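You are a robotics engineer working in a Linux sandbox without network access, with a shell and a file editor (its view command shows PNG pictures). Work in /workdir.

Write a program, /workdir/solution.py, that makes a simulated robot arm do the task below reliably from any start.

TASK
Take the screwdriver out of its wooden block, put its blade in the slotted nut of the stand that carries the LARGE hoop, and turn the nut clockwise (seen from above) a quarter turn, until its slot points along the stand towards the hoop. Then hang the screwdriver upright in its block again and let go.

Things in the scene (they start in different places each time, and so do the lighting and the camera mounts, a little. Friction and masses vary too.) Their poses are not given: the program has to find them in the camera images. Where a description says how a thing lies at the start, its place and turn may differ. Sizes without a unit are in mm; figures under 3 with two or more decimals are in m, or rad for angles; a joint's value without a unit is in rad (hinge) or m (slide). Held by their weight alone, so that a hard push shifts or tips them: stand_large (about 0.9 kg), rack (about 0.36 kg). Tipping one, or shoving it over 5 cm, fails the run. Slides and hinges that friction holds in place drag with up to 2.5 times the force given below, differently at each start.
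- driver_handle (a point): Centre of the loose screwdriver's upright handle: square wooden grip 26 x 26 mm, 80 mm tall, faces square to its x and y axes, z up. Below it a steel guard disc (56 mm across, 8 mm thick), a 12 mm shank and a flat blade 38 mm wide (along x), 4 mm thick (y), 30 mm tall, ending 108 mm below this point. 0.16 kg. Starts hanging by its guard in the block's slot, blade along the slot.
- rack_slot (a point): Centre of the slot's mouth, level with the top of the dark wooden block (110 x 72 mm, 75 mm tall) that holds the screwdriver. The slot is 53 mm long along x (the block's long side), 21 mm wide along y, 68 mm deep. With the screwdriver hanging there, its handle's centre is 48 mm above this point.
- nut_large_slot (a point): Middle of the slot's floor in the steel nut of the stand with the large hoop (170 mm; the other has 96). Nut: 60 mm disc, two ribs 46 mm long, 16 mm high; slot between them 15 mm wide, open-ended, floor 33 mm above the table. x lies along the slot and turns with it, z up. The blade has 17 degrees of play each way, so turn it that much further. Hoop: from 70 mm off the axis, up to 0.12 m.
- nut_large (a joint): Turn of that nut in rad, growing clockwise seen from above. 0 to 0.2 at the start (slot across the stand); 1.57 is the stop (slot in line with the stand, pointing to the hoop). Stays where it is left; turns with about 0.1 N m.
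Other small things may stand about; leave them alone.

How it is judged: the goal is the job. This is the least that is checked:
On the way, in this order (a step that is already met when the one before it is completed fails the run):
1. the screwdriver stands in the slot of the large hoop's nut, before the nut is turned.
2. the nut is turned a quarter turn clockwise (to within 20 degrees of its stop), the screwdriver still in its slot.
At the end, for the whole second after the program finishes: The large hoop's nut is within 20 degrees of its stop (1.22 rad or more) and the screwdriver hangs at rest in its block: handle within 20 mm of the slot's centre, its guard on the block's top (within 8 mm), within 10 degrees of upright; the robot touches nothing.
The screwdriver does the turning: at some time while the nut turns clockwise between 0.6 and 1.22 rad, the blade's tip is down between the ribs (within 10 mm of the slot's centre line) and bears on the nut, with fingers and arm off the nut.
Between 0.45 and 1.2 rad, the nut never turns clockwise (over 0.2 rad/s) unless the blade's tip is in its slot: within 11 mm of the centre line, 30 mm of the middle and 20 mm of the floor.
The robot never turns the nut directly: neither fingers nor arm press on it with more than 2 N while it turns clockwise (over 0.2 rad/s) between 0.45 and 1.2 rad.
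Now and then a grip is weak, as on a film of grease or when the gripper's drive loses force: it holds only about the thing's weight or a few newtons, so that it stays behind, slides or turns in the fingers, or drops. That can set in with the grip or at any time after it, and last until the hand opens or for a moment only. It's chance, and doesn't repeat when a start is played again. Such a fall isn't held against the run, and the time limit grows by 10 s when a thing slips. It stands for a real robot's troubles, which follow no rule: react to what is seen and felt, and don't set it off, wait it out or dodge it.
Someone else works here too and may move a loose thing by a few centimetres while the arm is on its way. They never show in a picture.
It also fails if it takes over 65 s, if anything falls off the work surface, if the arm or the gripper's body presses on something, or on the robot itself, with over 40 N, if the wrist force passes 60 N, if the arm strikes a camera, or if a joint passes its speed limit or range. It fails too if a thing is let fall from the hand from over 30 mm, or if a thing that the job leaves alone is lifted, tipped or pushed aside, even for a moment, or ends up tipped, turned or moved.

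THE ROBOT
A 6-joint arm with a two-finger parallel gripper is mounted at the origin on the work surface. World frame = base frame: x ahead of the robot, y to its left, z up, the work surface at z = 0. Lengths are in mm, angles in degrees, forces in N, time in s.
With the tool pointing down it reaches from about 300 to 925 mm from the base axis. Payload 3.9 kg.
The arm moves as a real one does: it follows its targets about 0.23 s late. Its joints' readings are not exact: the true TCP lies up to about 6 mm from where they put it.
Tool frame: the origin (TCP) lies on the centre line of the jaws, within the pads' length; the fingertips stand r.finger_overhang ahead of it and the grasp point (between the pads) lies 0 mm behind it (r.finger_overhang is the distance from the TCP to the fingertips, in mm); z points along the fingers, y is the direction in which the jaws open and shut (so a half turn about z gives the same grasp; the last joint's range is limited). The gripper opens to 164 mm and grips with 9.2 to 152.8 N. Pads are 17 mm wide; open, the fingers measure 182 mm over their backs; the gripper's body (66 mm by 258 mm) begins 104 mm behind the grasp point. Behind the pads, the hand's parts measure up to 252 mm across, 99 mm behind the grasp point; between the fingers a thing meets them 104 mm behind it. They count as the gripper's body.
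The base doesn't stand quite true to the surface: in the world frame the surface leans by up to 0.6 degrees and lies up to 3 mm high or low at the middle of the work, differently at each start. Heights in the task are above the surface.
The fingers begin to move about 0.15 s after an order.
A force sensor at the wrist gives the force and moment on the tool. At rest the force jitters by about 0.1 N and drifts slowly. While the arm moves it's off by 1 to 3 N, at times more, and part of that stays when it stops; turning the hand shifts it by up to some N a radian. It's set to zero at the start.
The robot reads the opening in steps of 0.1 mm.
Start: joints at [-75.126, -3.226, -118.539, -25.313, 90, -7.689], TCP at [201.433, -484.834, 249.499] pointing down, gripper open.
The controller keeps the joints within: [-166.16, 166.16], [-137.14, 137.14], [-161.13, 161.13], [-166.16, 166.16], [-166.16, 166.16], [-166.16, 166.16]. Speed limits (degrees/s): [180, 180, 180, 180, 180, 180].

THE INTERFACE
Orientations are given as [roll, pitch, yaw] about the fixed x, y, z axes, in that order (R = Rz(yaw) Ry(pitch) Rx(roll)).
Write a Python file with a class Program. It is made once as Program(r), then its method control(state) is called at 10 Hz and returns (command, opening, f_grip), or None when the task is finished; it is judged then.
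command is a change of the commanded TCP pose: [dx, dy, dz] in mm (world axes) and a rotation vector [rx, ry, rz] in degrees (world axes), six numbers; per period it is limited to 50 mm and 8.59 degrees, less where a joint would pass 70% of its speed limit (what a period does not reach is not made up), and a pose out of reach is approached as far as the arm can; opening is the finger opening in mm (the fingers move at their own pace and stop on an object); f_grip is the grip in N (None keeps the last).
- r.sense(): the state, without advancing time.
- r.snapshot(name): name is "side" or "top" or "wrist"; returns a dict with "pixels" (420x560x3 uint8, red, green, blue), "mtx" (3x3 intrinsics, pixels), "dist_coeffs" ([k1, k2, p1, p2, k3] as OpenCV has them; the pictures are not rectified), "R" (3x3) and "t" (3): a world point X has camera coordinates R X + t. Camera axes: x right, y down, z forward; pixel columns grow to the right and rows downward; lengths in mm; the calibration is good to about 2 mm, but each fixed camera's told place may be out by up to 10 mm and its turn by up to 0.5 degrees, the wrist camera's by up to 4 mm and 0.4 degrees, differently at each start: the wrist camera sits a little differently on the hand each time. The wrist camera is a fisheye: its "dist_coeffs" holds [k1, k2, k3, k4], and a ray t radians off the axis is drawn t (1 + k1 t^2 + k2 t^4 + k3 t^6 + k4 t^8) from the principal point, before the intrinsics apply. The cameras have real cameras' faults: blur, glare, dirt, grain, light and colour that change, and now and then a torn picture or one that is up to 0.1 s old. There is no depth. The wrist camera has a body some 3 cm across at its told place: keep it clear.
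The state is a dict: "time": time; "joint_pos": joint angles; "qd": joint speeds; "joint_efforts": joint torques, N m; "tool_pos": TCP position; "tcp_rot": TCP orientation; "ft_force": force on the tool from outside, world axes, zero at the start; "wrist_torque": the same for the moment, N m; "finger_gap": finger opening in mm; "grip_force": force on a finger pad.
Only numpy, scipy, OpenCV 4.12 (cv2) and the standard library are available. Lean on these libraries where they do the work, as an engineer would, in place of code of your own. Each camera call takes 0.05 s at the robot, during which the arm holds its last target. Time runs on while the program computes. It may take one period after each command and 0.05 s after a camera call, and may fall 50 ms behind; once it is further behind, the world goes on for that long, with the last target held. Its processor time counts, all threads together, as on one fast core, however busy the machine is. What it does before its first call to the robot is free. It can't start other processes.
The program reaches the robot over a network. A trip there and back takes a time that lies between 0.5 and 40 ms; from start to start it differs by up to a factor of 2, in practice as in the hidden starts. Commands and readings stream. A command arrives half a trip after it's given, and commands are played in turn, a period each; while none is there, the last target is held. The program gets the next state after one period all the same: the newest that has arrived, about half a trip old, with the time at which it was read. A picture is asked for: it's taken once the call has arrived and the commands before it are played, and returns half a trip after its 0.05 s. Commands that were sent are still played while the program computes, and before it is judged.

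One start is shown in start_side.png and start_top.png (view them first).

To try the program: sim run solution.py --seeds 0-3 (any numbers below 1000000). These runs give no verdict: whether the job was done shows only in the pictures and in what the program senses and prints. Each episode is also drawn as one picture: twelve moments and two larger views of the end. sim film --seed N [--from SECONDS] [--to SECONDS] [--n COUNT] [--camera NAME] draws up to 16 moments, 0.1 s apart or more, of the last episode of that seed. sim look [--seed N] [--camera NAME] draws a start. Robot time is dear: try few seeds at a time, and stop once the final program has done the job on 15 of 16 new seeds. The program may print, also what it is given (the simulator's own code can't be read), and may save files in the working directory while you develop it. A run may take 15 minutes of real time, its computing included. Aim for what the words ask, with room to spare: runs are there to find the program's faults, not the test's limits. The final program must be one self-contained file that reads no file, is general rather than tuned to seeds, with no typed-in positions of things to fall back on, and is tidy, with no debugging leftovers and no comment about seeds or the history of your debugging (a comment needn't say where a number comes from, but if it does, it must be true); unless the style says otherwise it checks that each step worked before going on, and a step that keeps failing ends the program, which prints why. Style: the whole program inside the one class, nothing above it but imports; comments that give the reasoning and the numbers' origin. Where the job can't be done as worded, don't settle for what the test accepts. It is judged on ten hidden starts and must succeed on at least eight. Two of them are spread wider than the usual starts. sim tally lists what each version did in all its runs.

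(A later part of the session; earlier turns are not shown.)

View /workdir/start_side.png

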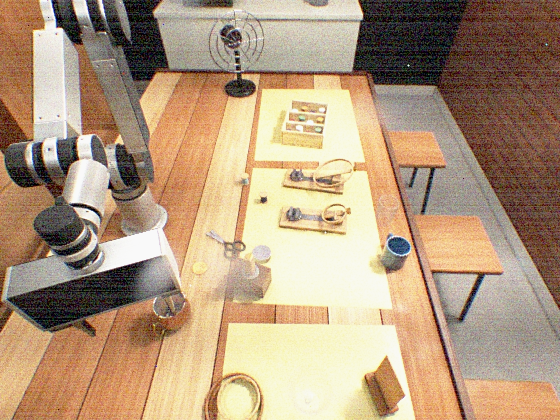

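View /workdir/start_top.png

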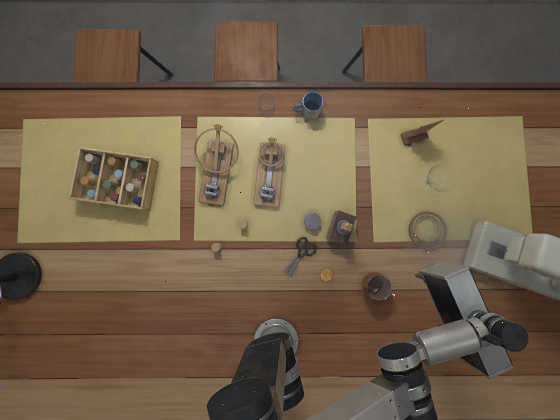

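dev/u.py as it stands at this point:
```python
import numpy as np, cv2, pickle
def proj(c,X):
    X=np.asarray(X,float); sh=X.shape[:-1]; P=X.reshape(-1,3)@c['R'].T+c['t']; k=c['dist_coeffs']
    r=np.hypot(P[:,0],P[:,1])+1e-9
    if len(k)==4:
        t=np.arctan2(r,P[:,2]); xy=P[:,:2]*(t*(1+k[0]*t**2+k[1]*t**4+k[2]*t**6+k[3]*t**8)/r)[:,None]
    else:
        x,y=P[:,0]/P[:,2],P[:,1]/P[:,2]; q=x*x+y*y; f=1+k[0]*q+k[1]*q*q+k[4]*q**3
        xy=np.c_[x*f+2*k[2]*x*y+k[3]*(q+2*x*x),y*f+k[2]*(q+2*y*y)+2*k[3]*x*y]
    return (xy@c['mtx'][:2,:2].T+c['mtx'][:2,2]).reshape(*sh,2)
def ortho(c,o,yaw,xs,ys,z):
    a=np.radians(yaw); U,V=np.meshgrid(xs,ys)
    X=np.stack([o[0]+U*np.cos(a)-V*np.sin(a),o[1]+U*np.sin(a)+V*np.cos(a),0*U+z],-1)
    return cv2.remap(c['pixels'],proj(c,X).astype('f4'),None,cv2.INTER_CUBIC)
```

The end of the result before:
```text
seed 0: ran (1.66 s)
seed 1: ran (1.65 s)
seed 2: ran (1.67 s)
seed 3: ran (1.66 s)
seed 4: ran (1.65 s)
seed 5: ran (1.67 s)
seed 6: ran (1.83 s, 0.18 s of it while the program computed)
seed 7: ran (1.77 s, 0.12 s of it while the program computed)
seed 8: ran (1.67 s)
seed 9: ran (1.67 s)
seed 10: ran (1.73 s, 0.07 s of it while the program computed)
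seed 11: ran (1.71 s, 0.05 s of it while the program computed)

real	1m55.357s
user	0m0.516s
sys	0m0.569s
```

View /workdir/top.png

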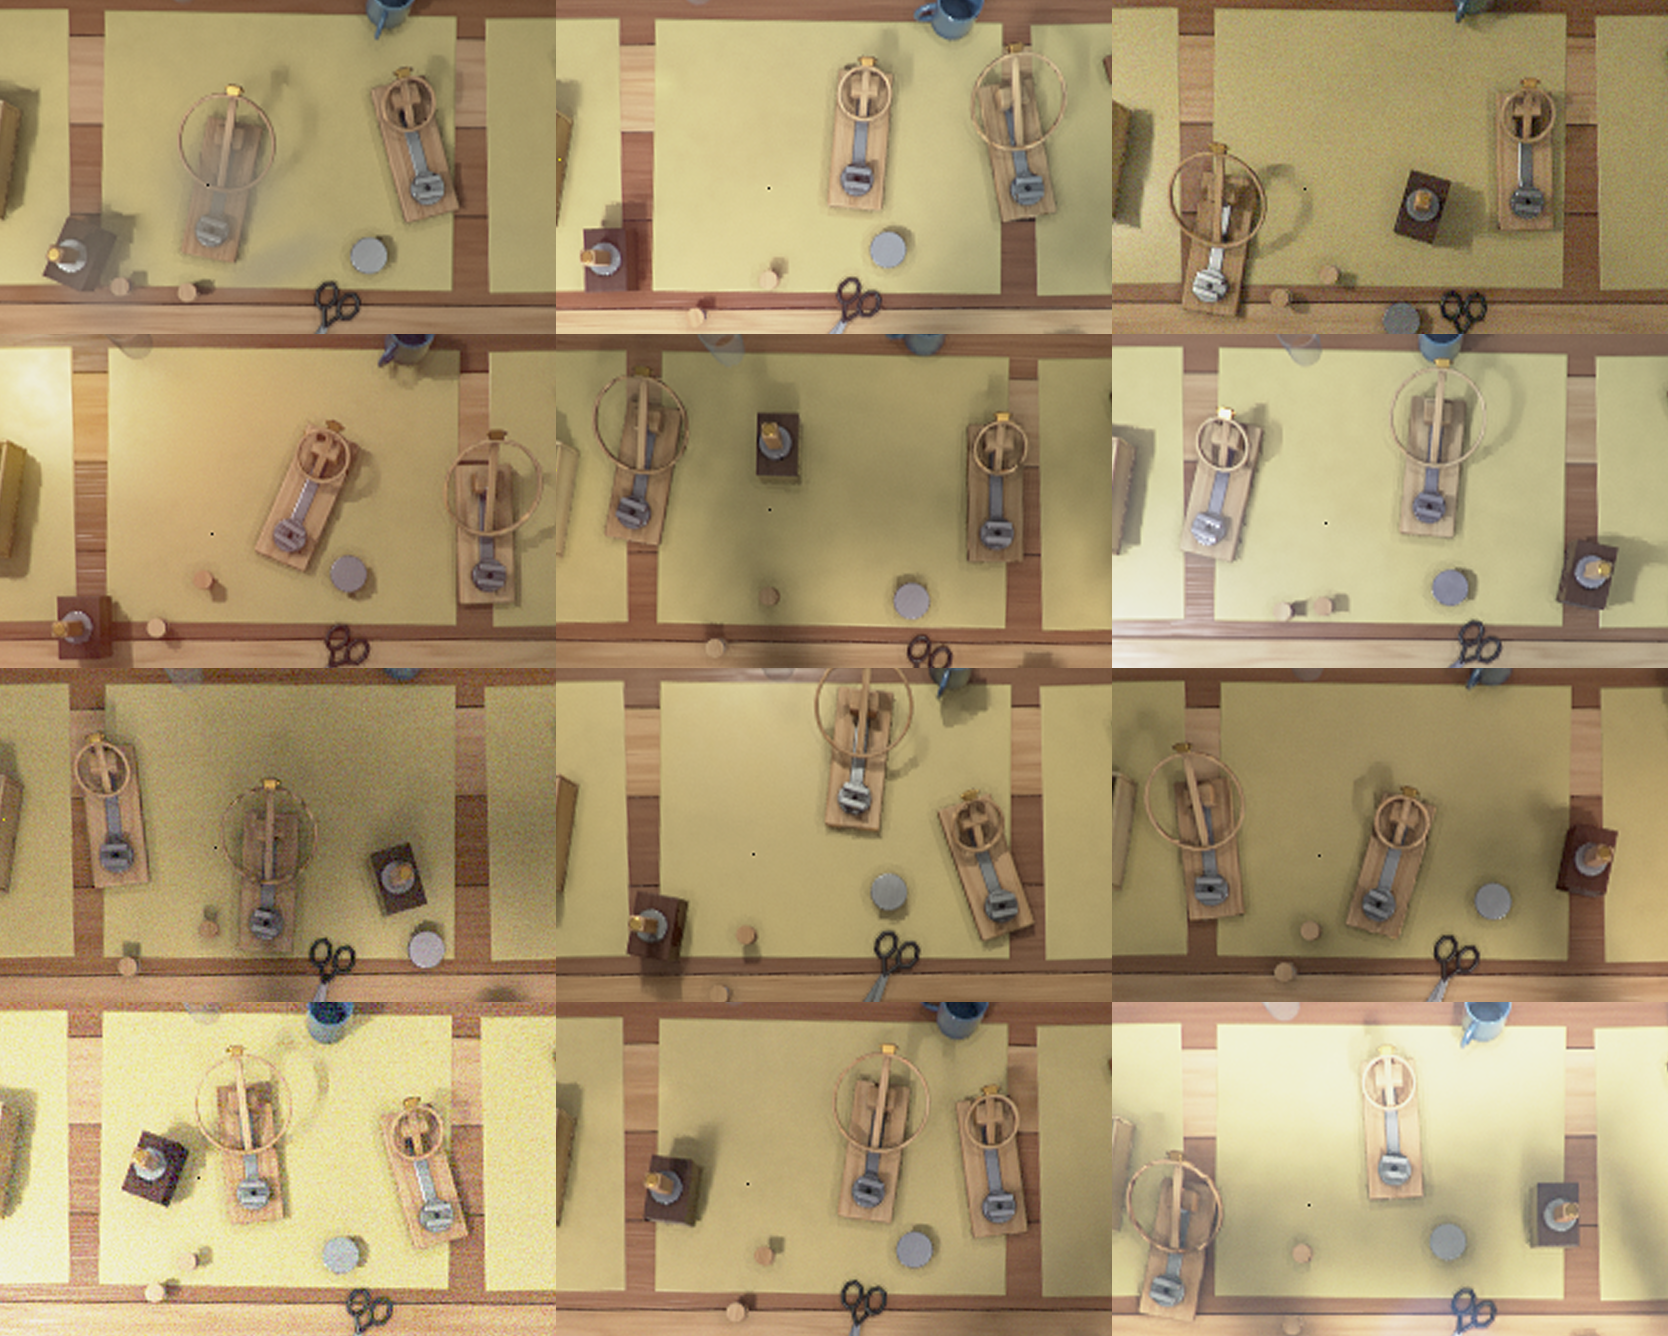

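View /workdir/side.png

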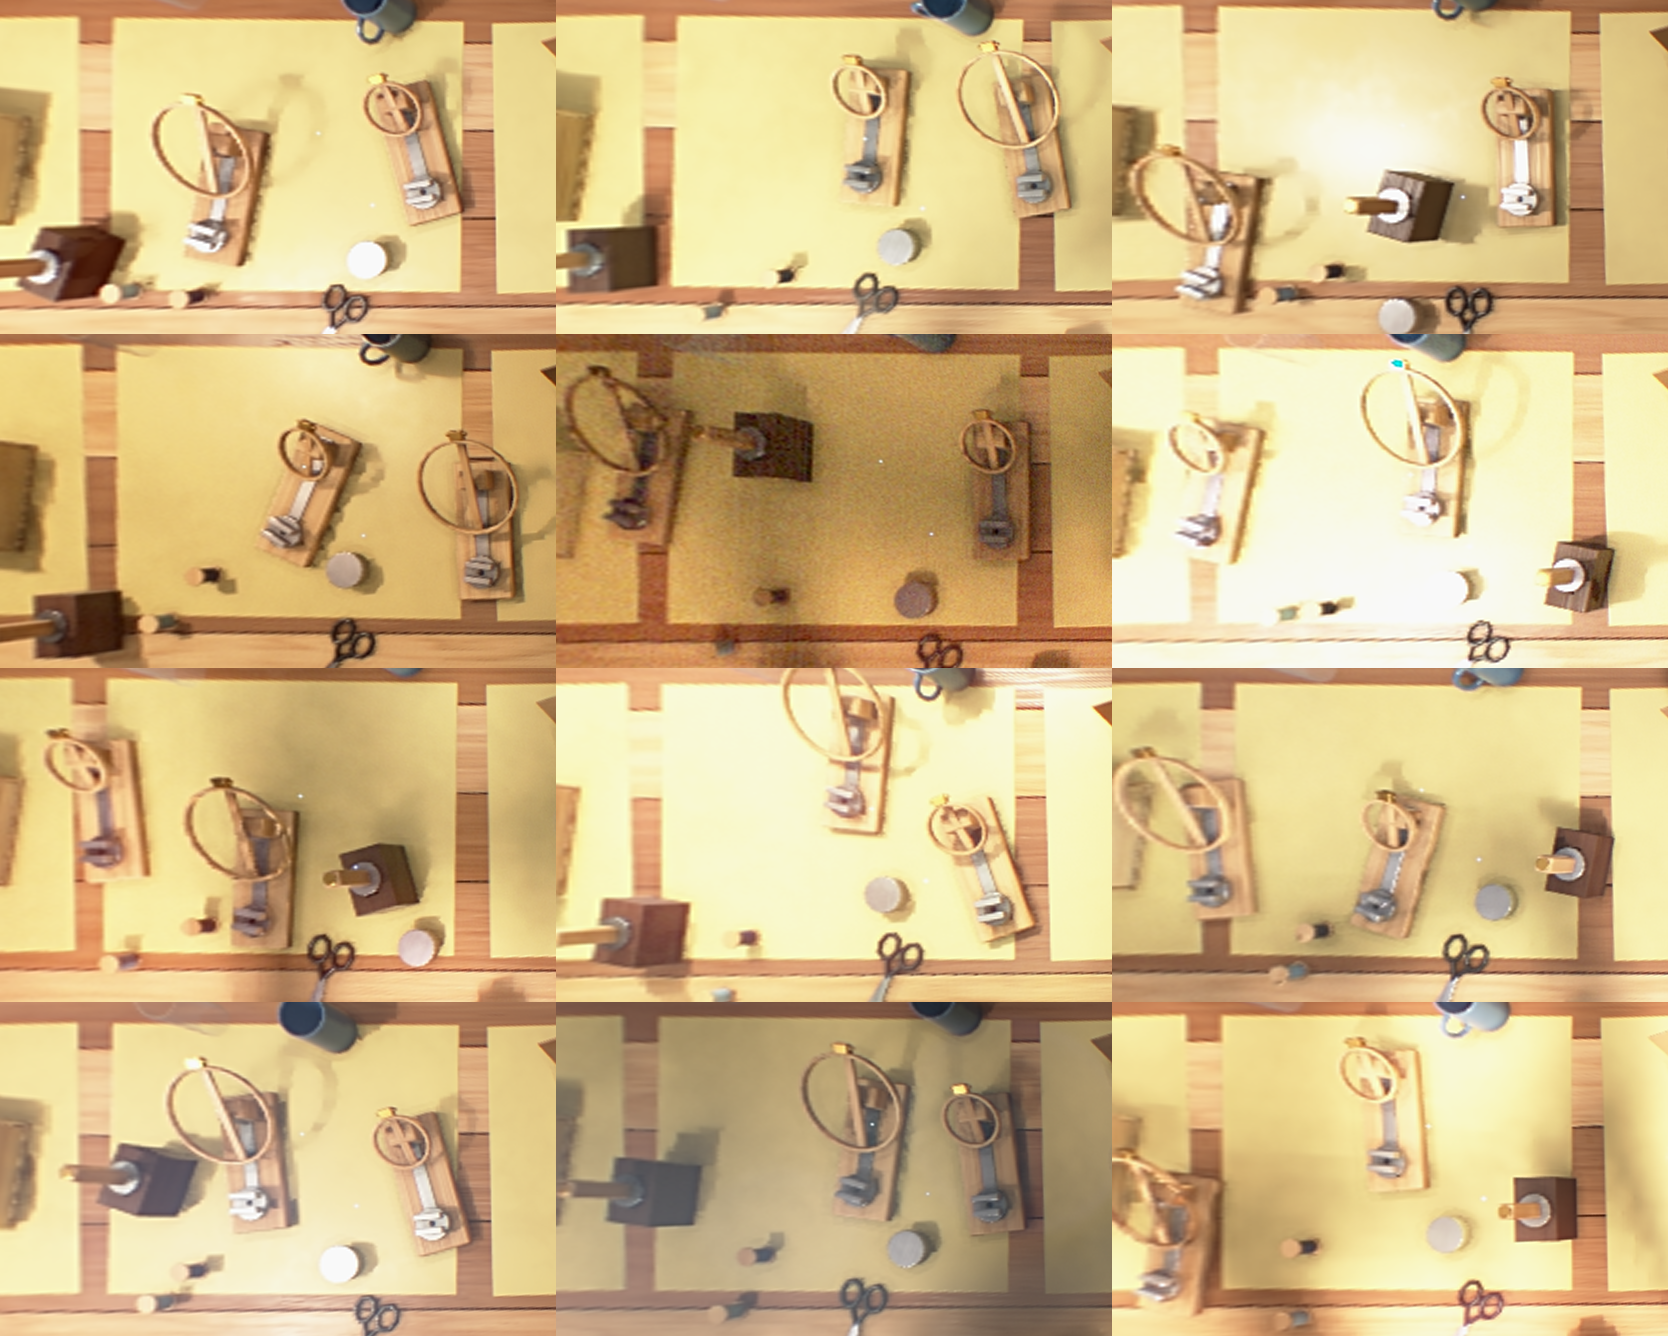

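```bash
cd /workdir; python3 -c "
import sys; sys.path.insert(0,'dev')
from u import *
rows=[]
for s,(u,v),yaw in ((10,(868-556,1190-1002),-8),(5,(1430-1112,507-334),-3)):
  d=pickle.load(open(f'data/still_{s}.pkl','rb')); o=(900-v*1.8,500-u*1.8); w=[]
  for n in ('top','side'):
    c=dict(d[n][0]); c['pixels']=np.mean([k['pixels'] for k in d[n]],0).astype('u1')
    im=ortho(c,o,yaw,np.arange(-80,280,.4),np.arange(120,-120,-.4),20)[...,::-1].copy()
    for x in range(-50,280,50): cv2.line(im,(int((x+80)/.4),0),(int((x+80)/.4),20),(0,0,255))
    w.append(im)
  rows.append(np.hstack(w))
cv2.imwrite('m.png',np.vstack(rows))
"
```

View /workdir/m.png

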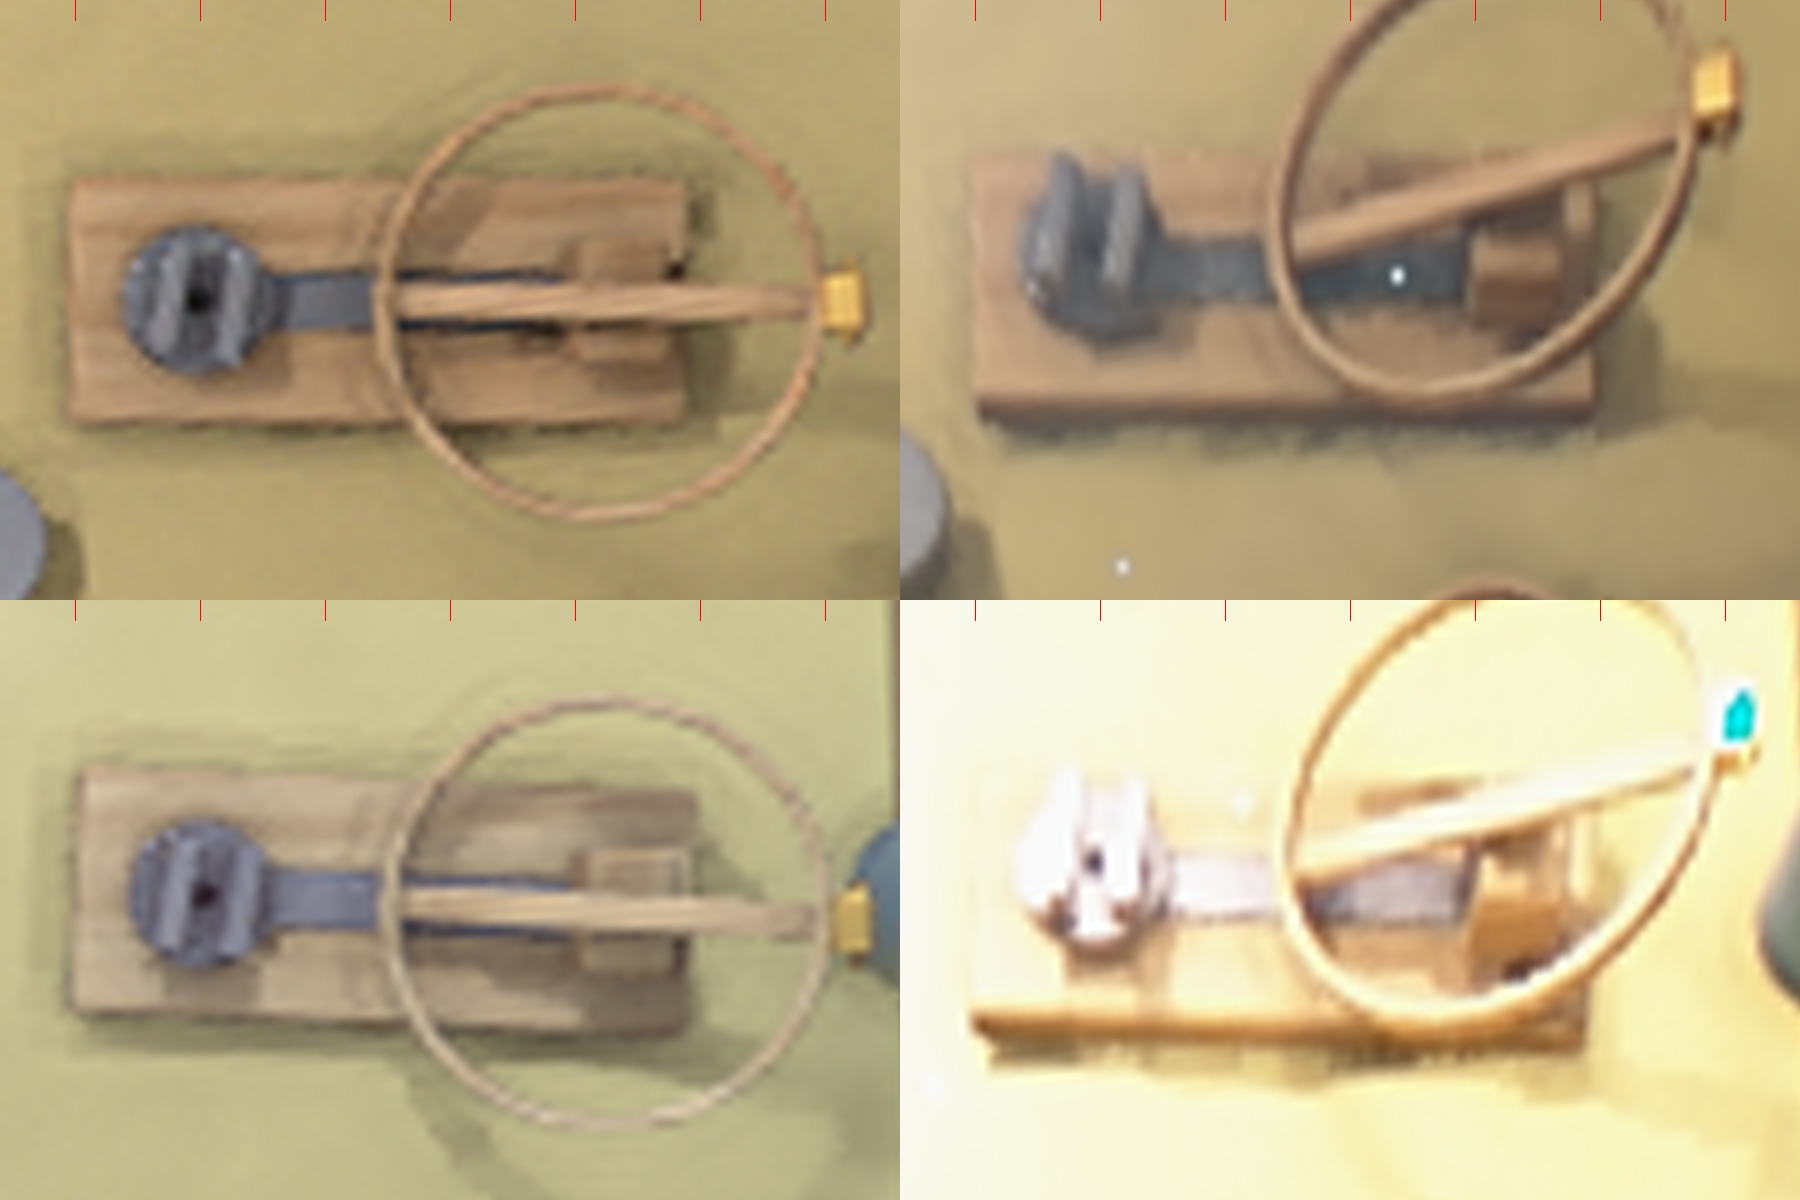

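```bash
cd /workdir; cat > dev/v.py <<'E'
import numpy as np, cv2, pickle, time
from u import proj, ortho
K=6
def line(a,b,face=(0,0,0),w=1.,n=1):
    a,b=np.array(a,float),np.array(b,float); u=(np.arange(K*n)+.5)/(K*n)
    P=(a+u[:,None]*(b-a)).reshape(n,K,3); T=(b-a)/np.linalg.norm(b-a)
    return [(p,np.tile(T,(K,1)),np.array(face,float),w*np.linalg.norm(b-a)/n) for p in P]
def ring(c,r,n=8,w=1.,tilt=0,side=0):
    t=(np.arange(n*K)+.5)*2*np.pi/(n*K); ex=np.array([np.cos(tilt),0,np.sin(tilt)]); ey=np.array([0,1,0.])
    N=np.outer(np.cos(t),ex)+np.outer(np.sin(t),ey); T=np.outer(-np.sin(t),ex)+np.outer(np.cos(t),ey)
    return [(c+r*a,b,side*a.mean(0),w*2*np.pi*r/n) for a,b in zip(N.reshape(n,K,3),T.reshape(n,K,3))]
def box(x0,x1,y0,y1,z0,z1,w=1.,n=(2,2),foot=1.):
    c=[(x0,y0),(x1,y0),(x1,y1),(x0,y1)]; N=[(0,-1,0),(1,0,0),(0,1,0),(-1,0,0)]; o=[]
    for i in range(4):
        a,b=c[i],c[(i+1)%4]
        o+=line((*a,z1),(*b,z1),w=w,n=n[i%2])
        if foot: o+=line((*a,z0),(*b,z0),N[i],w=w*foot,n=n[i%2])
    return o
def pack(o): return [np.array(k) for k in zip(*o)]
G=dict(x0=-50,x1=196,hw=48,z=18,sw=12,hx=150,hz=82,tilt=25,hr=83,ht=3.5,dz=33,sx=166,sz=65,stilt=25,sr=46)
def base(g=G):
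    o=box(g['x0'],g['x1'],-g['hw'],g['hw'],0,g['z'],n=(5,2),foot=.5)+ring((0,0,g['dz']),30,w=2)
    for s in (-1,1): o+=line((35,s*g['sw'],g['z']+2),(68,s*g['sw'],g['z']+2),w=2)
    return o
def hoop(g=G): return sum((ring((g['hx'],0,g['hz']),g['hr']+s*g['ht'],12,.5,np.radians(g['tilt'])) for s in (-1,1)),[])
def shoop(g=G): return sum((ring((g['sx'],0,g['sz']),g['sr']+s*g['ht'],8,.5,np.radians(g['stilt'])) for s in (-1,1)),[])
def rack(full=True):
    o=box(-55,55,-36,36,0,75,foot=.5)
    return o+(ring((0,0,83),28,w=1.5) if full else [])
def feat(px):
    lab=cv2.cvtColor(px.astype('f4')/255,cv2.COLOR_RGB2Lab); return lab*np.float32([1,1.3,1.3])
def prep(c,s=.7):
    c=dict(c); c['f']=f=cv2.GaussianBlur(feat(c['pixels']),(0,0),s)
    c['gx'],c['gy']=cv2.Sobel(f,-1,1,0,scale=1/8),cv2.Sobel(f,-1,0,1,scale=1/8); c['eye']=-c['R'].T@c['t']; return c
def rz(a):
    a=np.radians(a); c,s=np.cos(a),np.sin(a); z=0*c
    return np.stack([np.stack([c,-s,z],-1),np.stack([s,c,z],-1),np.stack([z,z,z+1],-1)],-2)
def score(c,m,poses,e0=6.):
    P,T,F,W=m; poses=np.atleast_2d(poses); p=poses.mean(0); R=rz(p[3]); X=P@R.T+p[:3]
    vis=np.einsum('ij,ij->i',c['eye']-X.mean(1),F@R.T)>=0
    P,T,W,X=P[vis],T[vis],W[vis],X[vis]
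    t=proj(c,X+T@R.T)-proj(c,X); t/=np.linalg.norm(t,axis=-1,keepdims=True)
    uv=proj(c,P.reshape(-1,3)@rz(poses[:,3]).transpose(0,2,1)+poses[:,None,:3]).astype('f4')
    gx,gy=(cv2.remap(c[k],uv,None,cv2.INTER_CUBIC).reshape(len(poses),-1,K,3) for k in ('gx','gy'))
    g=np.einsum('pskc,sk->psc',gx,t[...,1])-np.einsum('pskc,sk->psc',gy,t[...,0])
    e=np.linalg.norm(g,axis=-1)/K
    return (e/(e+e0))@W/W.sum()
def refine(c,m,p,steps=((3,2),(1.2,.8),(.4,.3))):
    g=np.stack(np.meshgrid(*[np.arange(-2,3)]*2,[0],np.arange(-2,3)),-1).reshape(-1,4)
    for s,a in steps:
        q=p+g*[s,s,0,a]; v=score(c,m,q); p=q[v.argmax()]
    return p,v.max()
def scan(c,m,z,ctr,half,yaws,n=4,step=4.):
    P,T,F,W=m; keep=(abs(P[...,2].mean(1)-z)<16)&~F.any(1); w=np.repeat(W[keep],K); P=P[keep].reshape(-1,3); T=T[keep].reshape(-1,3)
    h=int(np.hypot(P[:,0],P[:,1]).max()/step)+2
    xs,ys=(ctr[i]+step*np.arange(-int(half[i]/step)-h,int(half[i]/step)+h+1) for i in (0,1))
    U,V=np.meshgrid(xs,ys); f=cv2.remap(c['f'],proj(c,np.stack([U,V,0*U+z],-1)).astype('f4'),None,cv2.INTER_LINEAR)
    g=cv2.Sobel(f,-1,1,0,scale=1/8)+1j*cv2.Sobel(f,-1,0,1,scale=1/8)
    Fd=(g*g).sum(-1)/((abs(g)**2).sum(-1)+2.**2); Fd=cv2.GaussianBlur(np.dstack([Fd.real,Fd.imag]).astype('f4'),(0,0),.8)
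    H,Wd=Fd.shape[:2]; best=np.full((H-2*h,Wd-2*h),-9,'f4'); arg=best.copy()
    for a in yaws:
        q=np.rint((P@rz(a).T)[:,:2]/step).astype(int)+h; t=T@rz(a).T; nn=-(t[:,0]+1j*t[:,1])**2
        k=np.zeros((2*h+1,2*h+1,2),'f4'); np.add.at(k,(q[:,1],q[:,0]),np.c_[nn.real,nn.imag]*w[:,None]/w.sum())
        s=cv2.matchTemplate(Fd,k,cv2.TM_CCORR); arg[s>best]=a; best=np.maximum(best,s)
    o=[]
    for _ in range(n):
        _,v,_,(i,j)=cv2.minMaxLoc(best); o.append((np.array([xs[i+h],ys[j+h],0,arg[j,i]]),v)); cv2.circle(best,(i,j),int(30/step),-9,-1)
    return o
def draw(c,m,p,r=70,z=4):
    X=m[0]@rz(p[3]).T+p[:3]; vis=np.einsum('ij,ij->i',c['eye']-X.mean(1),m[2]@rz(p[3]).T)>=0
    uv=proj(c,X[vis]).reshape(-1,2); o=np.rint((uv.max(0)+uv.min(0))/2)
    im=cv2.resize(cv2.getRectSubPix(c['pixels'],(2*r+1,2*r+1),tuple(o)),None,fx=z,fy=z,interpolation=cv2.INTER_CUBIC)[...,::-1].copy()
    for u in (uv-o+r+.5)*z-.5: cv2.circle(im,(int(u[0]*16),int(u[1]*16)),14,(255,0,0),-1,cv2.LINE_AA,4)
    return im
def med(L):
    c=dict(L[-1]); c['pixels']=np.median([k['pixels'] for k in L],0).astype('u1'); return prep(c)
E
cat > dev/t1.py <<'E'
from v import *
np.set_printoptions(precision=1,suppress=True); cv2.setNumThreads(1)
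B,H,S,Rk=pack(base()),pack(hoop()),pack(shoop()),pack(rack()); out={}
for s in range(12):
  d=pickle.load(open(f'data/still_{s}.pkl','rb'))
  for n in ('top','side'):
    c=med(d[n]); t=time.time()
    a=[refine(c,B,p)+(v,) for p,v in scan(c,B,22,(580,0),(330,550),np.arange(-180,180,4),4)]
    b=[refine(c,Rk,p)+(v,) for p,v in scan(c,Rk,77,(580,0),(330,550),np.arange(-90,90,6),3)]
    print(s,n,'%.2f'%(time.time()-t),*['%s %.2f %.2f H%.2f S%.2f|'%(p[[0,1,3]],v,v0,score(c,H,p)[0],score(c,S,p)[0]) for p,v,v0 in a])
    print('      rack',*['%s %.2f %.2f|'%(p[[0,1,3]],v,v0) for p,v,v0 in b])
    out[s,n]=a,b
pickle.dump(out,open('data/t1.pkl','wb'))
E
OMP_NUM_THREADS=1 PYTHONPATH=dev python3 dev/t1.py
```

```text
Traceback (most recent call last):
  File "/workdir/dev/t1.py", line 1, in <module>
    from v import *
  File "/workdir/dev/v.py", line 1, in <module>
    import numpy as np, cv2, pickle, time
ModuleNotFoundError: No module named 'cv2'
```

```bash
cd /workdir; OMP_NUM_THREADS=1 python3 dev/t1.py
```

```text
0 top 2.28 [ 560.8 -265.    15.2] 0.51 0.64 H0.17 S0.27| [487.  118.4 -11.5] 0.38 0.51 H0.32 S0.22| [ 702.2 -226.  -164.8] 0.43 0.45 H0.14 S0.33| [701.2 553.  170.3] 0.43 0.41 H0.20 S0.24|
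      rack [ 431.2 -152.6  -71.2] 0.38 0.51| [ 887.2 -196.   -24.9] 0.51 0.50| [ 546.4 -259.6  -74.3] 0.39 0.42|
0 side 2.33 [ 552.8 -267.6   14.8] 0.56 0.58 H0.14 S0.31| [ 693.6 -229.  -164.3] 0.53 0.53 H0.23 S0.33| [478.2 113.8 -10.8] 0.60 0.51 H0.50 S0.22| [622.8  85.2 168.7] 0.57 0.46 H0.37 S0.27|
      rack [ 437.8 -199.8  -84.4] 0.39 0.51| [ 872.4 -197.    23.8] 0.48 0.46| [621.6 520.2 -10. ] 0.55 0.40|
1 top 2.48 [577.2 -40.4  -4.8] 0.51 0.69 H0.09 S0.27| [ 558.8 -343.2   10.3] 0.48 0.53 H0.35 S0.23| [716.6 -53.4 174.3] 0.43 0.53 H0.09 S0.33| [747.2 -54.2 175.1] 0.44 0.42 H0.14 S0.34|
      rack [432.4 393.2   2. ] 0.59 0.57| [448.  -90.8 -61.1] 0.40 0.52| [ 867.4 -209.8  -36.6] 0.52 0.51|
1 side 2.64 [ 566.6 -364.4    9.7] 0.54 0.61 H0.45 S0.21| [582.8 -63.8  -4.3] 0.57 0.58 H0.12 S0.32| [ 732.  -344.2 -173.7] 0.46 0.48 H0.21 S0.26| [727.4 -74.2 175.5] 0.51 0.45 H0.12 S0.26|
      rack [ 459.2 -154.6  -28.2] 0.45 0.55| [ 876.4 -240.8   62.9] 0.51 0.46| [439.2 371.6   2.2] 0.61 0.44|
2 top 2.85 [ 536.4 -243.6    1.2] 0.48 0.57 H0.14 S0.24| [388.4 321.2  -9.1] 0.54 0.50 H0.41 S0.18| [ 678.2 -241.8 -179.5] 0.43 0.44 H0.16 S0.30| [696.  549.8 168.9] 0.47 0.43 H0.27 S0.22|
      rack [523.6 -57.4 -16.6] 0.67 0.74| [ 912.2 -150.8    0.4] 0.51 0.48| [327.  -21.8 -90.2] 0.43 0.48|
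2 side 2.83 [ 541.8 -240.     1.5] 0.55 0.56 H0.15 S0.30| [ 680.2 -234.  -177.2] 0.50 0.48 H0.24 S0.27| [ 545.8 -336.     2. ] 0.42 0.45 H0.19 S0.21| [ 691.2 -330.4 -178.3] 0.43 0.44 H0.20 S0.19|
      rack [343.4 -62.2 -89.6] 0.50 0.54| [498.8 247.6  80.6] 0.50 0.45| [557.4 336.4  -5.8] 0.45 0.44|
3 top 2.44 [539.  -21.4 -22.8] 0.52 0.64 H0.10 S0.25| [ 467.  -375.6    2.3] 0.48 0.53 H0.31 S0.23| [667.4 -76.  157.1] 0.46 0.47 H0.11 S0.32| [666.8 544.2 171.7] 0.45 0.42 H0.18 S0.29|
      rack [ 466.8 -122.2   60.9] 0.45 0.58| [ 879.  -229.2  -15.1] 0.51 0.53| [374.2 341.6   1.4] 0.54 0.47|
3 side 2.49 [546.2 -23.  -22. ] 0.55 0.55 H0.16 S0.30| [ 473.2 -369.     1.5] 0.52 0.55 H0.43 S0.21| [ 639.4 -369.4 -180.3] 0.44 0.51 H0.16 S0.26| [680.6 -75.4 158.3] 0.49 0.41 H0.18 S0.20|
      rack [ 479.6 -163.    51.4] 0.48 0.56| [ 903.2 -218.8   17.4] 0.46 0.51| [584.2 525.6  -0.2] 0.50 0.42|
4 top 2.30 [ 541.8 -290.4    0. ] 0.47 0.62 H0.12 S0.20| [578.4 357.8  -9.7] 0.51 0.56 H0.33 S0.21| [ 420.  -138.2   88.8] 0.42 0.47 H0.16 S0.18| [ 679.8 -294.  -181.7] 0.40 0.41 H0.17 S0.29|
      rack [690.8  97.2  -0.9] 0.60 0.70| [ 418.8 -135.2   23.6] 0.41 0.54| [ 897.2 -162.8   -2.5] 0.49 0.51|
4 side 2.10 [ 544.8 -298.2    0.3] 0.46 0.55 H0.15 S0.24| [ 422.8 -149.2   89.5] 0.40 0.48 H0.14 S0.27| [ 689.8 -297.8 -179.7] 0.43 0.43 H0.17 S0.27| [578.2 361.  -22. ] 0.48 0.38 H0.37 S0.42|
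      rack [ 425.4 -182.6  -53.8] 0.42 0.52| [ 542.8 -324.6   22.5] 0.35 0.39| [577.6 299.2 -59.8] 0.45 0.37|
5 top 2.31 [589.2 -69.   -5.2] 0.55 0.66 H0.34 S0.22| [551.2 323.  -12.3] 0.53 0.61 H0.21 S0.22| [694.6 544.8 169.2] 0.50 0.45 H0.21 S0.21| [693.2 290.8 166.7] 0.49 0.45 H0.20 S0.28|
      rack [ 467.2 -348.   -12.3] 0.57 0.61| [ 437.8 -104.8  -53.8] 0.43 0.51| [881.4 -88.8 -11.2] 0.51 0.50|
5 side 2.36 [582.6 -68.2  -3.7] 0.50 0.42 H0.48 S0.17| [548.8 329.2 -12.5] 0.53 0.41 H0.22 S0.39| [ 255.8 -215.    94.8] 0.27 0.41 H0.10 S0.17| [761.2 -82.4 175.5] 0.52 0.40 H0.20 S0.18|
      rack [ 468.8 -351.2  -12.8] 0.66 0.54| [910.  -74.2   3.2] 0.53 0.48| [648.2 525.8  -6.2] 0.62 0.46|
6 top 2.53 [562.6 288.    6.3] 0.53 0.59 H0.19 S0.24| [441.6  21.4  -2.8] 0.47 0.51 H0.33 S0.24| [ 707.4  302.4 -174.8] 0.47 0.44 H0.23 S0.37| [ 394.2 -267.8   91.6] 0.47 0.44 H0.14 S0.35|
      rack [ 516.8 -207.2   16.8] 0.64 0.72| [ 392.6 -257.2  -17.7] 0.43 0.46| [550.6 277.2  13.4] 0.42 0.44|
6 side 2.10 [447.6  34.6  -3.7] 0.55 0.52 H0.46 S0.23| [ 400.4 -253.2   89.5] 0.46 0.51 H0.15 S0.23| [569.8 300.4   6. ] 0.57 0.47 H0.22 S0.46| [610.8  24.4 176.6] 0.51 0.46 H0.23 S0.30|
      rack [ 401.4 -284.8  -88.8] 0.46 0.52| [ 520.8 -194.8   15.5] 0.59 0.49| [616.8 270.8   2.8] 0.55 0.40|
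7 top 2.90 [ 472.  -298.4   19.2] 0.53 0.65 H0.17 S0.23| [665.8 -35.6  -6.3] 0.54 0.60 H0.31 S0.26| [ 604.8 -252.  -160.5] 0.47 0.48 H0.18 S0.32| [664.4 556.  171.8] 0.44 0.42 H0.24 S0.17|
      rack [490.2 -95.6  24.2] 0.38 0.51| [433.8 311.6 -10.3] 0.54 0.51| [650.6 -30.8  -9.8] 0.47 0.48|
7 side 2.71 [ 468.  -293.    18.8] 0.56 0.57 H0.25 S0.30| [ 602.4 -245.2 -160.3] 0.54 0.49 H0.29 S0.33| [820.8 -46.8 174.5] 0.55 0.48 H0.18 S0.19| [660.8 -31.4  -5.2] 0.55 0.45 H0.45 S0.24|
      rack [ 494.4 -133.2   65.8] 0.38 0.52| [ 912.8 -198.2   23.3] 0.52 0.47| [640.4 526.4  -6.2] 0.59 0.44|
8 top 2.55 [475.   19.2 -16. ] 0.48 0.62 H0.09 S0.24| [502.2 317.8   7.2] 0.48 0.54 H0.32 S0.21| [606.4 -18.8 164. ] 0.40 0.45 H0.11 S0.28| [692.8 541.6 171.1] 0.44 0.40 H0.19 S0.16|
      rack [ 550.6 -347.2  -11.2] 0.54 0.52| [ 905.2 -183.    -8.3] 0.50 0.50| [ 476. -177.  -75.] 0.33 0.45|
8 side 2.40 [475.   11.2 -16.3] 0.52 0.55 H0.15 S0.35| [500.8 306.6   5.6] 0.54 0.48 H0.44 S0.32| [603.4 -17.2 168.2] 0.44 0.42 H0.23 S0.29| [ 380.8 -144.4  -77.1] 0.42 0.38 H0.17 S0.12|
      rack [ 548.8 -351.2  -11.2] 0.57 0.53| [ 482.8 -222.6  -53.8] 0.38 0.51| [594.8 517.2  -5.8] 0.48 0.41|
9 top 2.56 [555.6  44.    6. ] 0.60 0.58 H0.34 S0.30| [ 516.4 -281.    15.5] 0.57 0.57 H0.20 S0.34| [ 655.  -243.  -164.8] 0.49 0.42 H0.20 S0.39| [ 438.2 -111.2   90.3] 0.42 0.41 H0.26 S0.22|
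      rack [862.2 -89.6  -5.5] 0.59 0.53| [597.8 217.  -19.7] 0.68 0.50| [ 443.6 -113.6    0.9] 0.49 0.48|
9 side 2.48 [ 501.8 -282.8   15.7] 0.53 0.58 H0.12 S0.21| [538.6  40.4   6. ] 0.54 0.53 H0.46 S0.14| [ 640.2 -242.8 -163.7] 0.48 0.51 H0.20 S0.29| [ 705.8   56.2 -174.8] 0.49 0.45 H0.23 S0.18|
      rack [852.4 -95.6  59.5] 0.46 0.50| [ 432.6 -152.8  -84.1] 0.35 0.48| [639.8 513.4 -10.8] 0.58 0.43|
10 top 2.38 [558.2 -60.4  -8. ] 0.54 0.65 H0.33 S0.23| [ 532.  -293.4    7.2] 0.54 0.63 H0.17 S0.23| [ 676.2 -273.2 -172. ] 0.46 0.46 H0.15 S0.35| [688.8 552.8 169.5] 0.45 0.45 H0.23 S0.22|
      rack [557.8 284.4  -7.7] 0.56 0.55| [ 452.8 -139.   -66.2] 0.38 0.51| [ 868.4 -221.4  -21.7] 0.50 0.49|
10 side 2.57 [ 535.6 -285.4    7.5] 0.43 0.58 H0.19 S0.24| [731.6 -76.8 171.7] 0.49 0.53 H0.17 S0.16| [562.2 -52.4  -7.7] 0.50 0.52 H0.45 S0.15| [ 679.2 -266.6 -172.3] 0.40 0.46 H0.17 S0.24|
      rack [ 465.6 -169.4  -79. ] 0.38 0.52| [ 882.2 -220.4   53.4] 0.35 0.42| [ 526.2 -311.2  -84.3] 0.36 0.39|
11 top 2.49 [600.4  -7.6   3.7] 0.49 0.62 H0.14 S0.22| [383.4 397.  -10. ] 0.53 0.52 H0.36 S0.19| [ 746.4    1.4 -176.6] 0.39 0.45 H0.13 S0.36| [556.  348.6 161.2] 0.43 0.42 H0.20 S0.29|
      rack [ 512.8 -290.8    0.8] 0.60 0.65| [ 466.2 -100.4   26.4] 0.37 0.51| [ 864.8 -168.    -5.8] 0.51 0.46|
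11 side 2.50 [613.8  -6.2   4. ] 0.53 0.51 H0.22 S0.33| [ 760.2    3.6 -176.3] 0.50 0.45 H0.14 S0.28| [ 481.8 -107.2   67.1] 0.33 0.39 H0.14 S0.07| [ 253.4 -217.6  -78. ] 0.34 0.37 H0.28 S0.32|
      rack [ 526.8 -292.8    1.5] 0.63 0.62| [ 484.  -143.8  -29.8] 0.42 0.55| [563.6 532.6  -9.3] 0.50 0.40|
```

```bash
cd /workdir; cat > dev/t2.py <<'E'
from v import *
from scipy.optimize import minimize
np.set_printoptions(precision=1,suppress=True); cv2.setNumThreads(1)
out=pickle.load(open('data/t1.pkl','rb')); D=[]
for s in range(12):
  d=pickle.load(open(f'data/still_{s}.pkl','rb'))
  for n in ('top','side'):
    if (s,n)==(4,'side'): continue
    c=med(d[n]); a=[p for p,v,v0 in out[s,n][0] if abs(p[3])<30 and p[0]>300][:2]
    a.sort(key=lambda p:-score(c,pack(hoop()),p)[0]); D.append([c,a[0],a[1]])
g=dict(G)
def opt(keys,f,idx):
    def cost(x):
        m=pack(f({**g,**dict(zip(keys,x))})); return -np.mean([score(d[0],m,d[i])[0] for d in D for i in idx])
    x=np.array([g[k] for k in keys],float)
    r=minimize(cost,x,method='Nelder-Mead',options=dict(initial_simplex=np.vstack([x,x+3*np.eye(len(x))]),maxfev=300,xatol=.1,fatol=1e-4))
    g.update(zip(keys,r.x.round(1))); print(r.fun,{k:float(g[k]) for k in keys})
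for it in range(3):
    opt(['x0','x1','hw','z','sw'],base,(1,2))
    B=pack(base(g))
    for d in D: d[1]=refine(d[0],B,d[1])[0]; d[2]=refine(d[0],B,d[2])[0]
    opt(['hx','hz','tilt','hr','ht'],hoop,(1,)); opt(['sx','sz','stilt','sr'],shoop,(2,))
m=pack(base(g)+hoop(g))
w=[draw(d[0],m,d[1],50,4) for d in D[:12]]
cv2.imwrite('m.png',np.vstack([np.hstack(w[i:i+4]) for i in (0,4,8)]))
E
OMP_NUM_THREADS=1 python3 dev/t2.py
```

View /workdir/m.png

```text
Traceback (most recent call last):
  File "/workdir/dev/t2.py", line 10, in <module>
    a.sort(key=lambda p:-score(c,pack(hoop()),p)[0]); D.append([c,a[0],a[1]])
                                                                       ~^^^
IndexError: list index out of range
```

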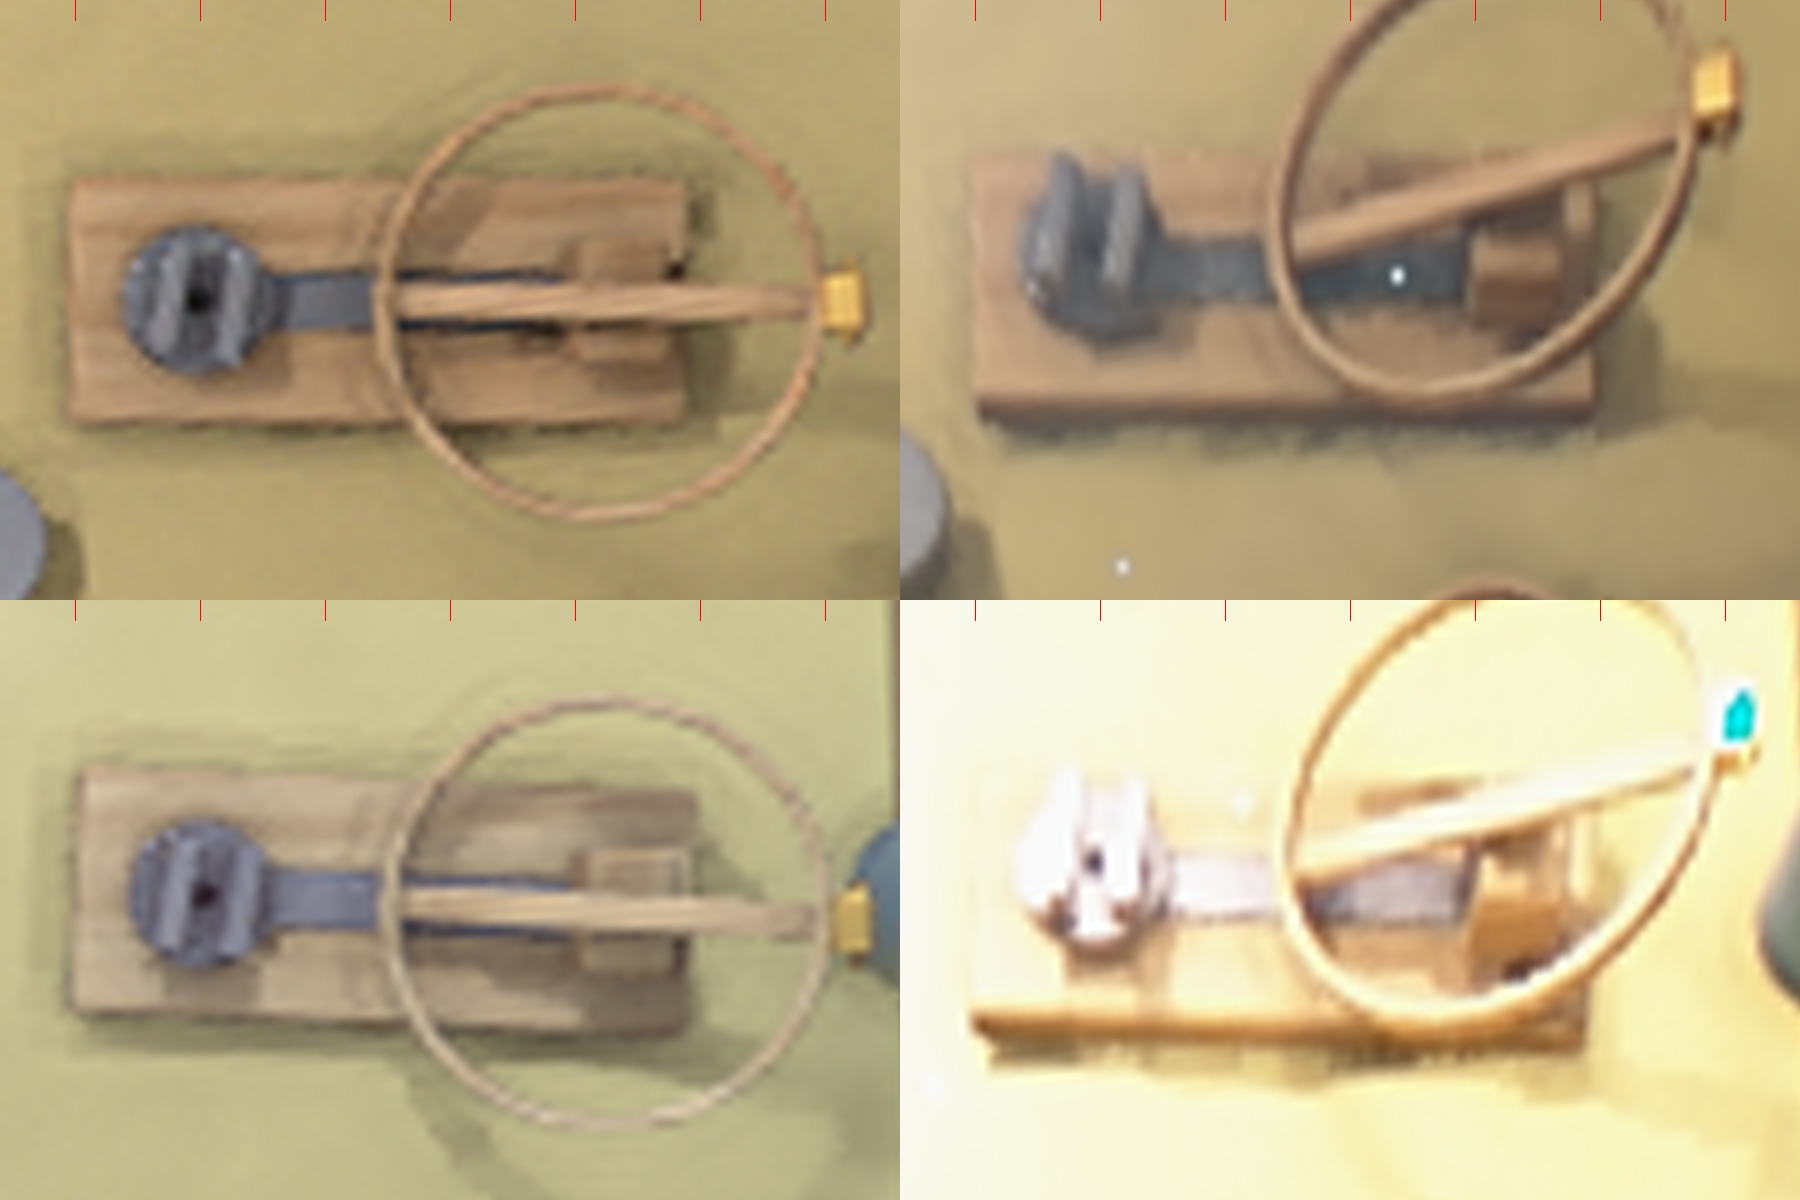

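```bash
cd /workdir; sed -i "s/if (s,n)==(4,'side')/if n=='side' and s in (2,4,11)/" dev/t2.py; OMP_NUM_THREADS=1 python3 dev/t2.py
```

View /workdir/m.png

```text
-0.5239511682500659 {'x0': -50.3, 'x1': 197.5, 'hw': 48.9, 'z': 18.6, 'sw': 12.5}
-0.4454956702779467 {'hx': 150.7, 'hz': 75.4, 'tilt': 24.9, 'hr': 82.9, 'ht': 0.1}
-0.5552768860931 {'sx': 144.6, 'sz': 67.3, 'stilt': 25.2, 'sr': 41.4}
-0.5249338673138784 {'x0': -50.0, 'x1': 198.2, 'hw': 49.1, 'z': 18.6, 'sw': 12.5}
-0.4600553151973926 {'hx': 151.1, 'hz': 76.9, 'tilt': 18.5, 'hr': 82.0, 'ht': -0.0}
-0.5541154260692739 {'sx': 144.8, 'sz': 67.4, 'stilt': 25.1, 'sr': 41.4}
-0.5250770490982136 {'x0': -49.9, 'x1': 198.5, 'hw': 49.1, 'z': 18.6, 'sw': 12.5}
-0.46017650606887306 {'hx': 151.2, 'hz': 77.2, 'tilt': 18.1, 'hr': 81.7, 'ht': -0.0}
-0.5551605977386698 {'sx': 145.0, 'sz': 67.3, 'stilt': 25.4, 'sr': 41.4}
```

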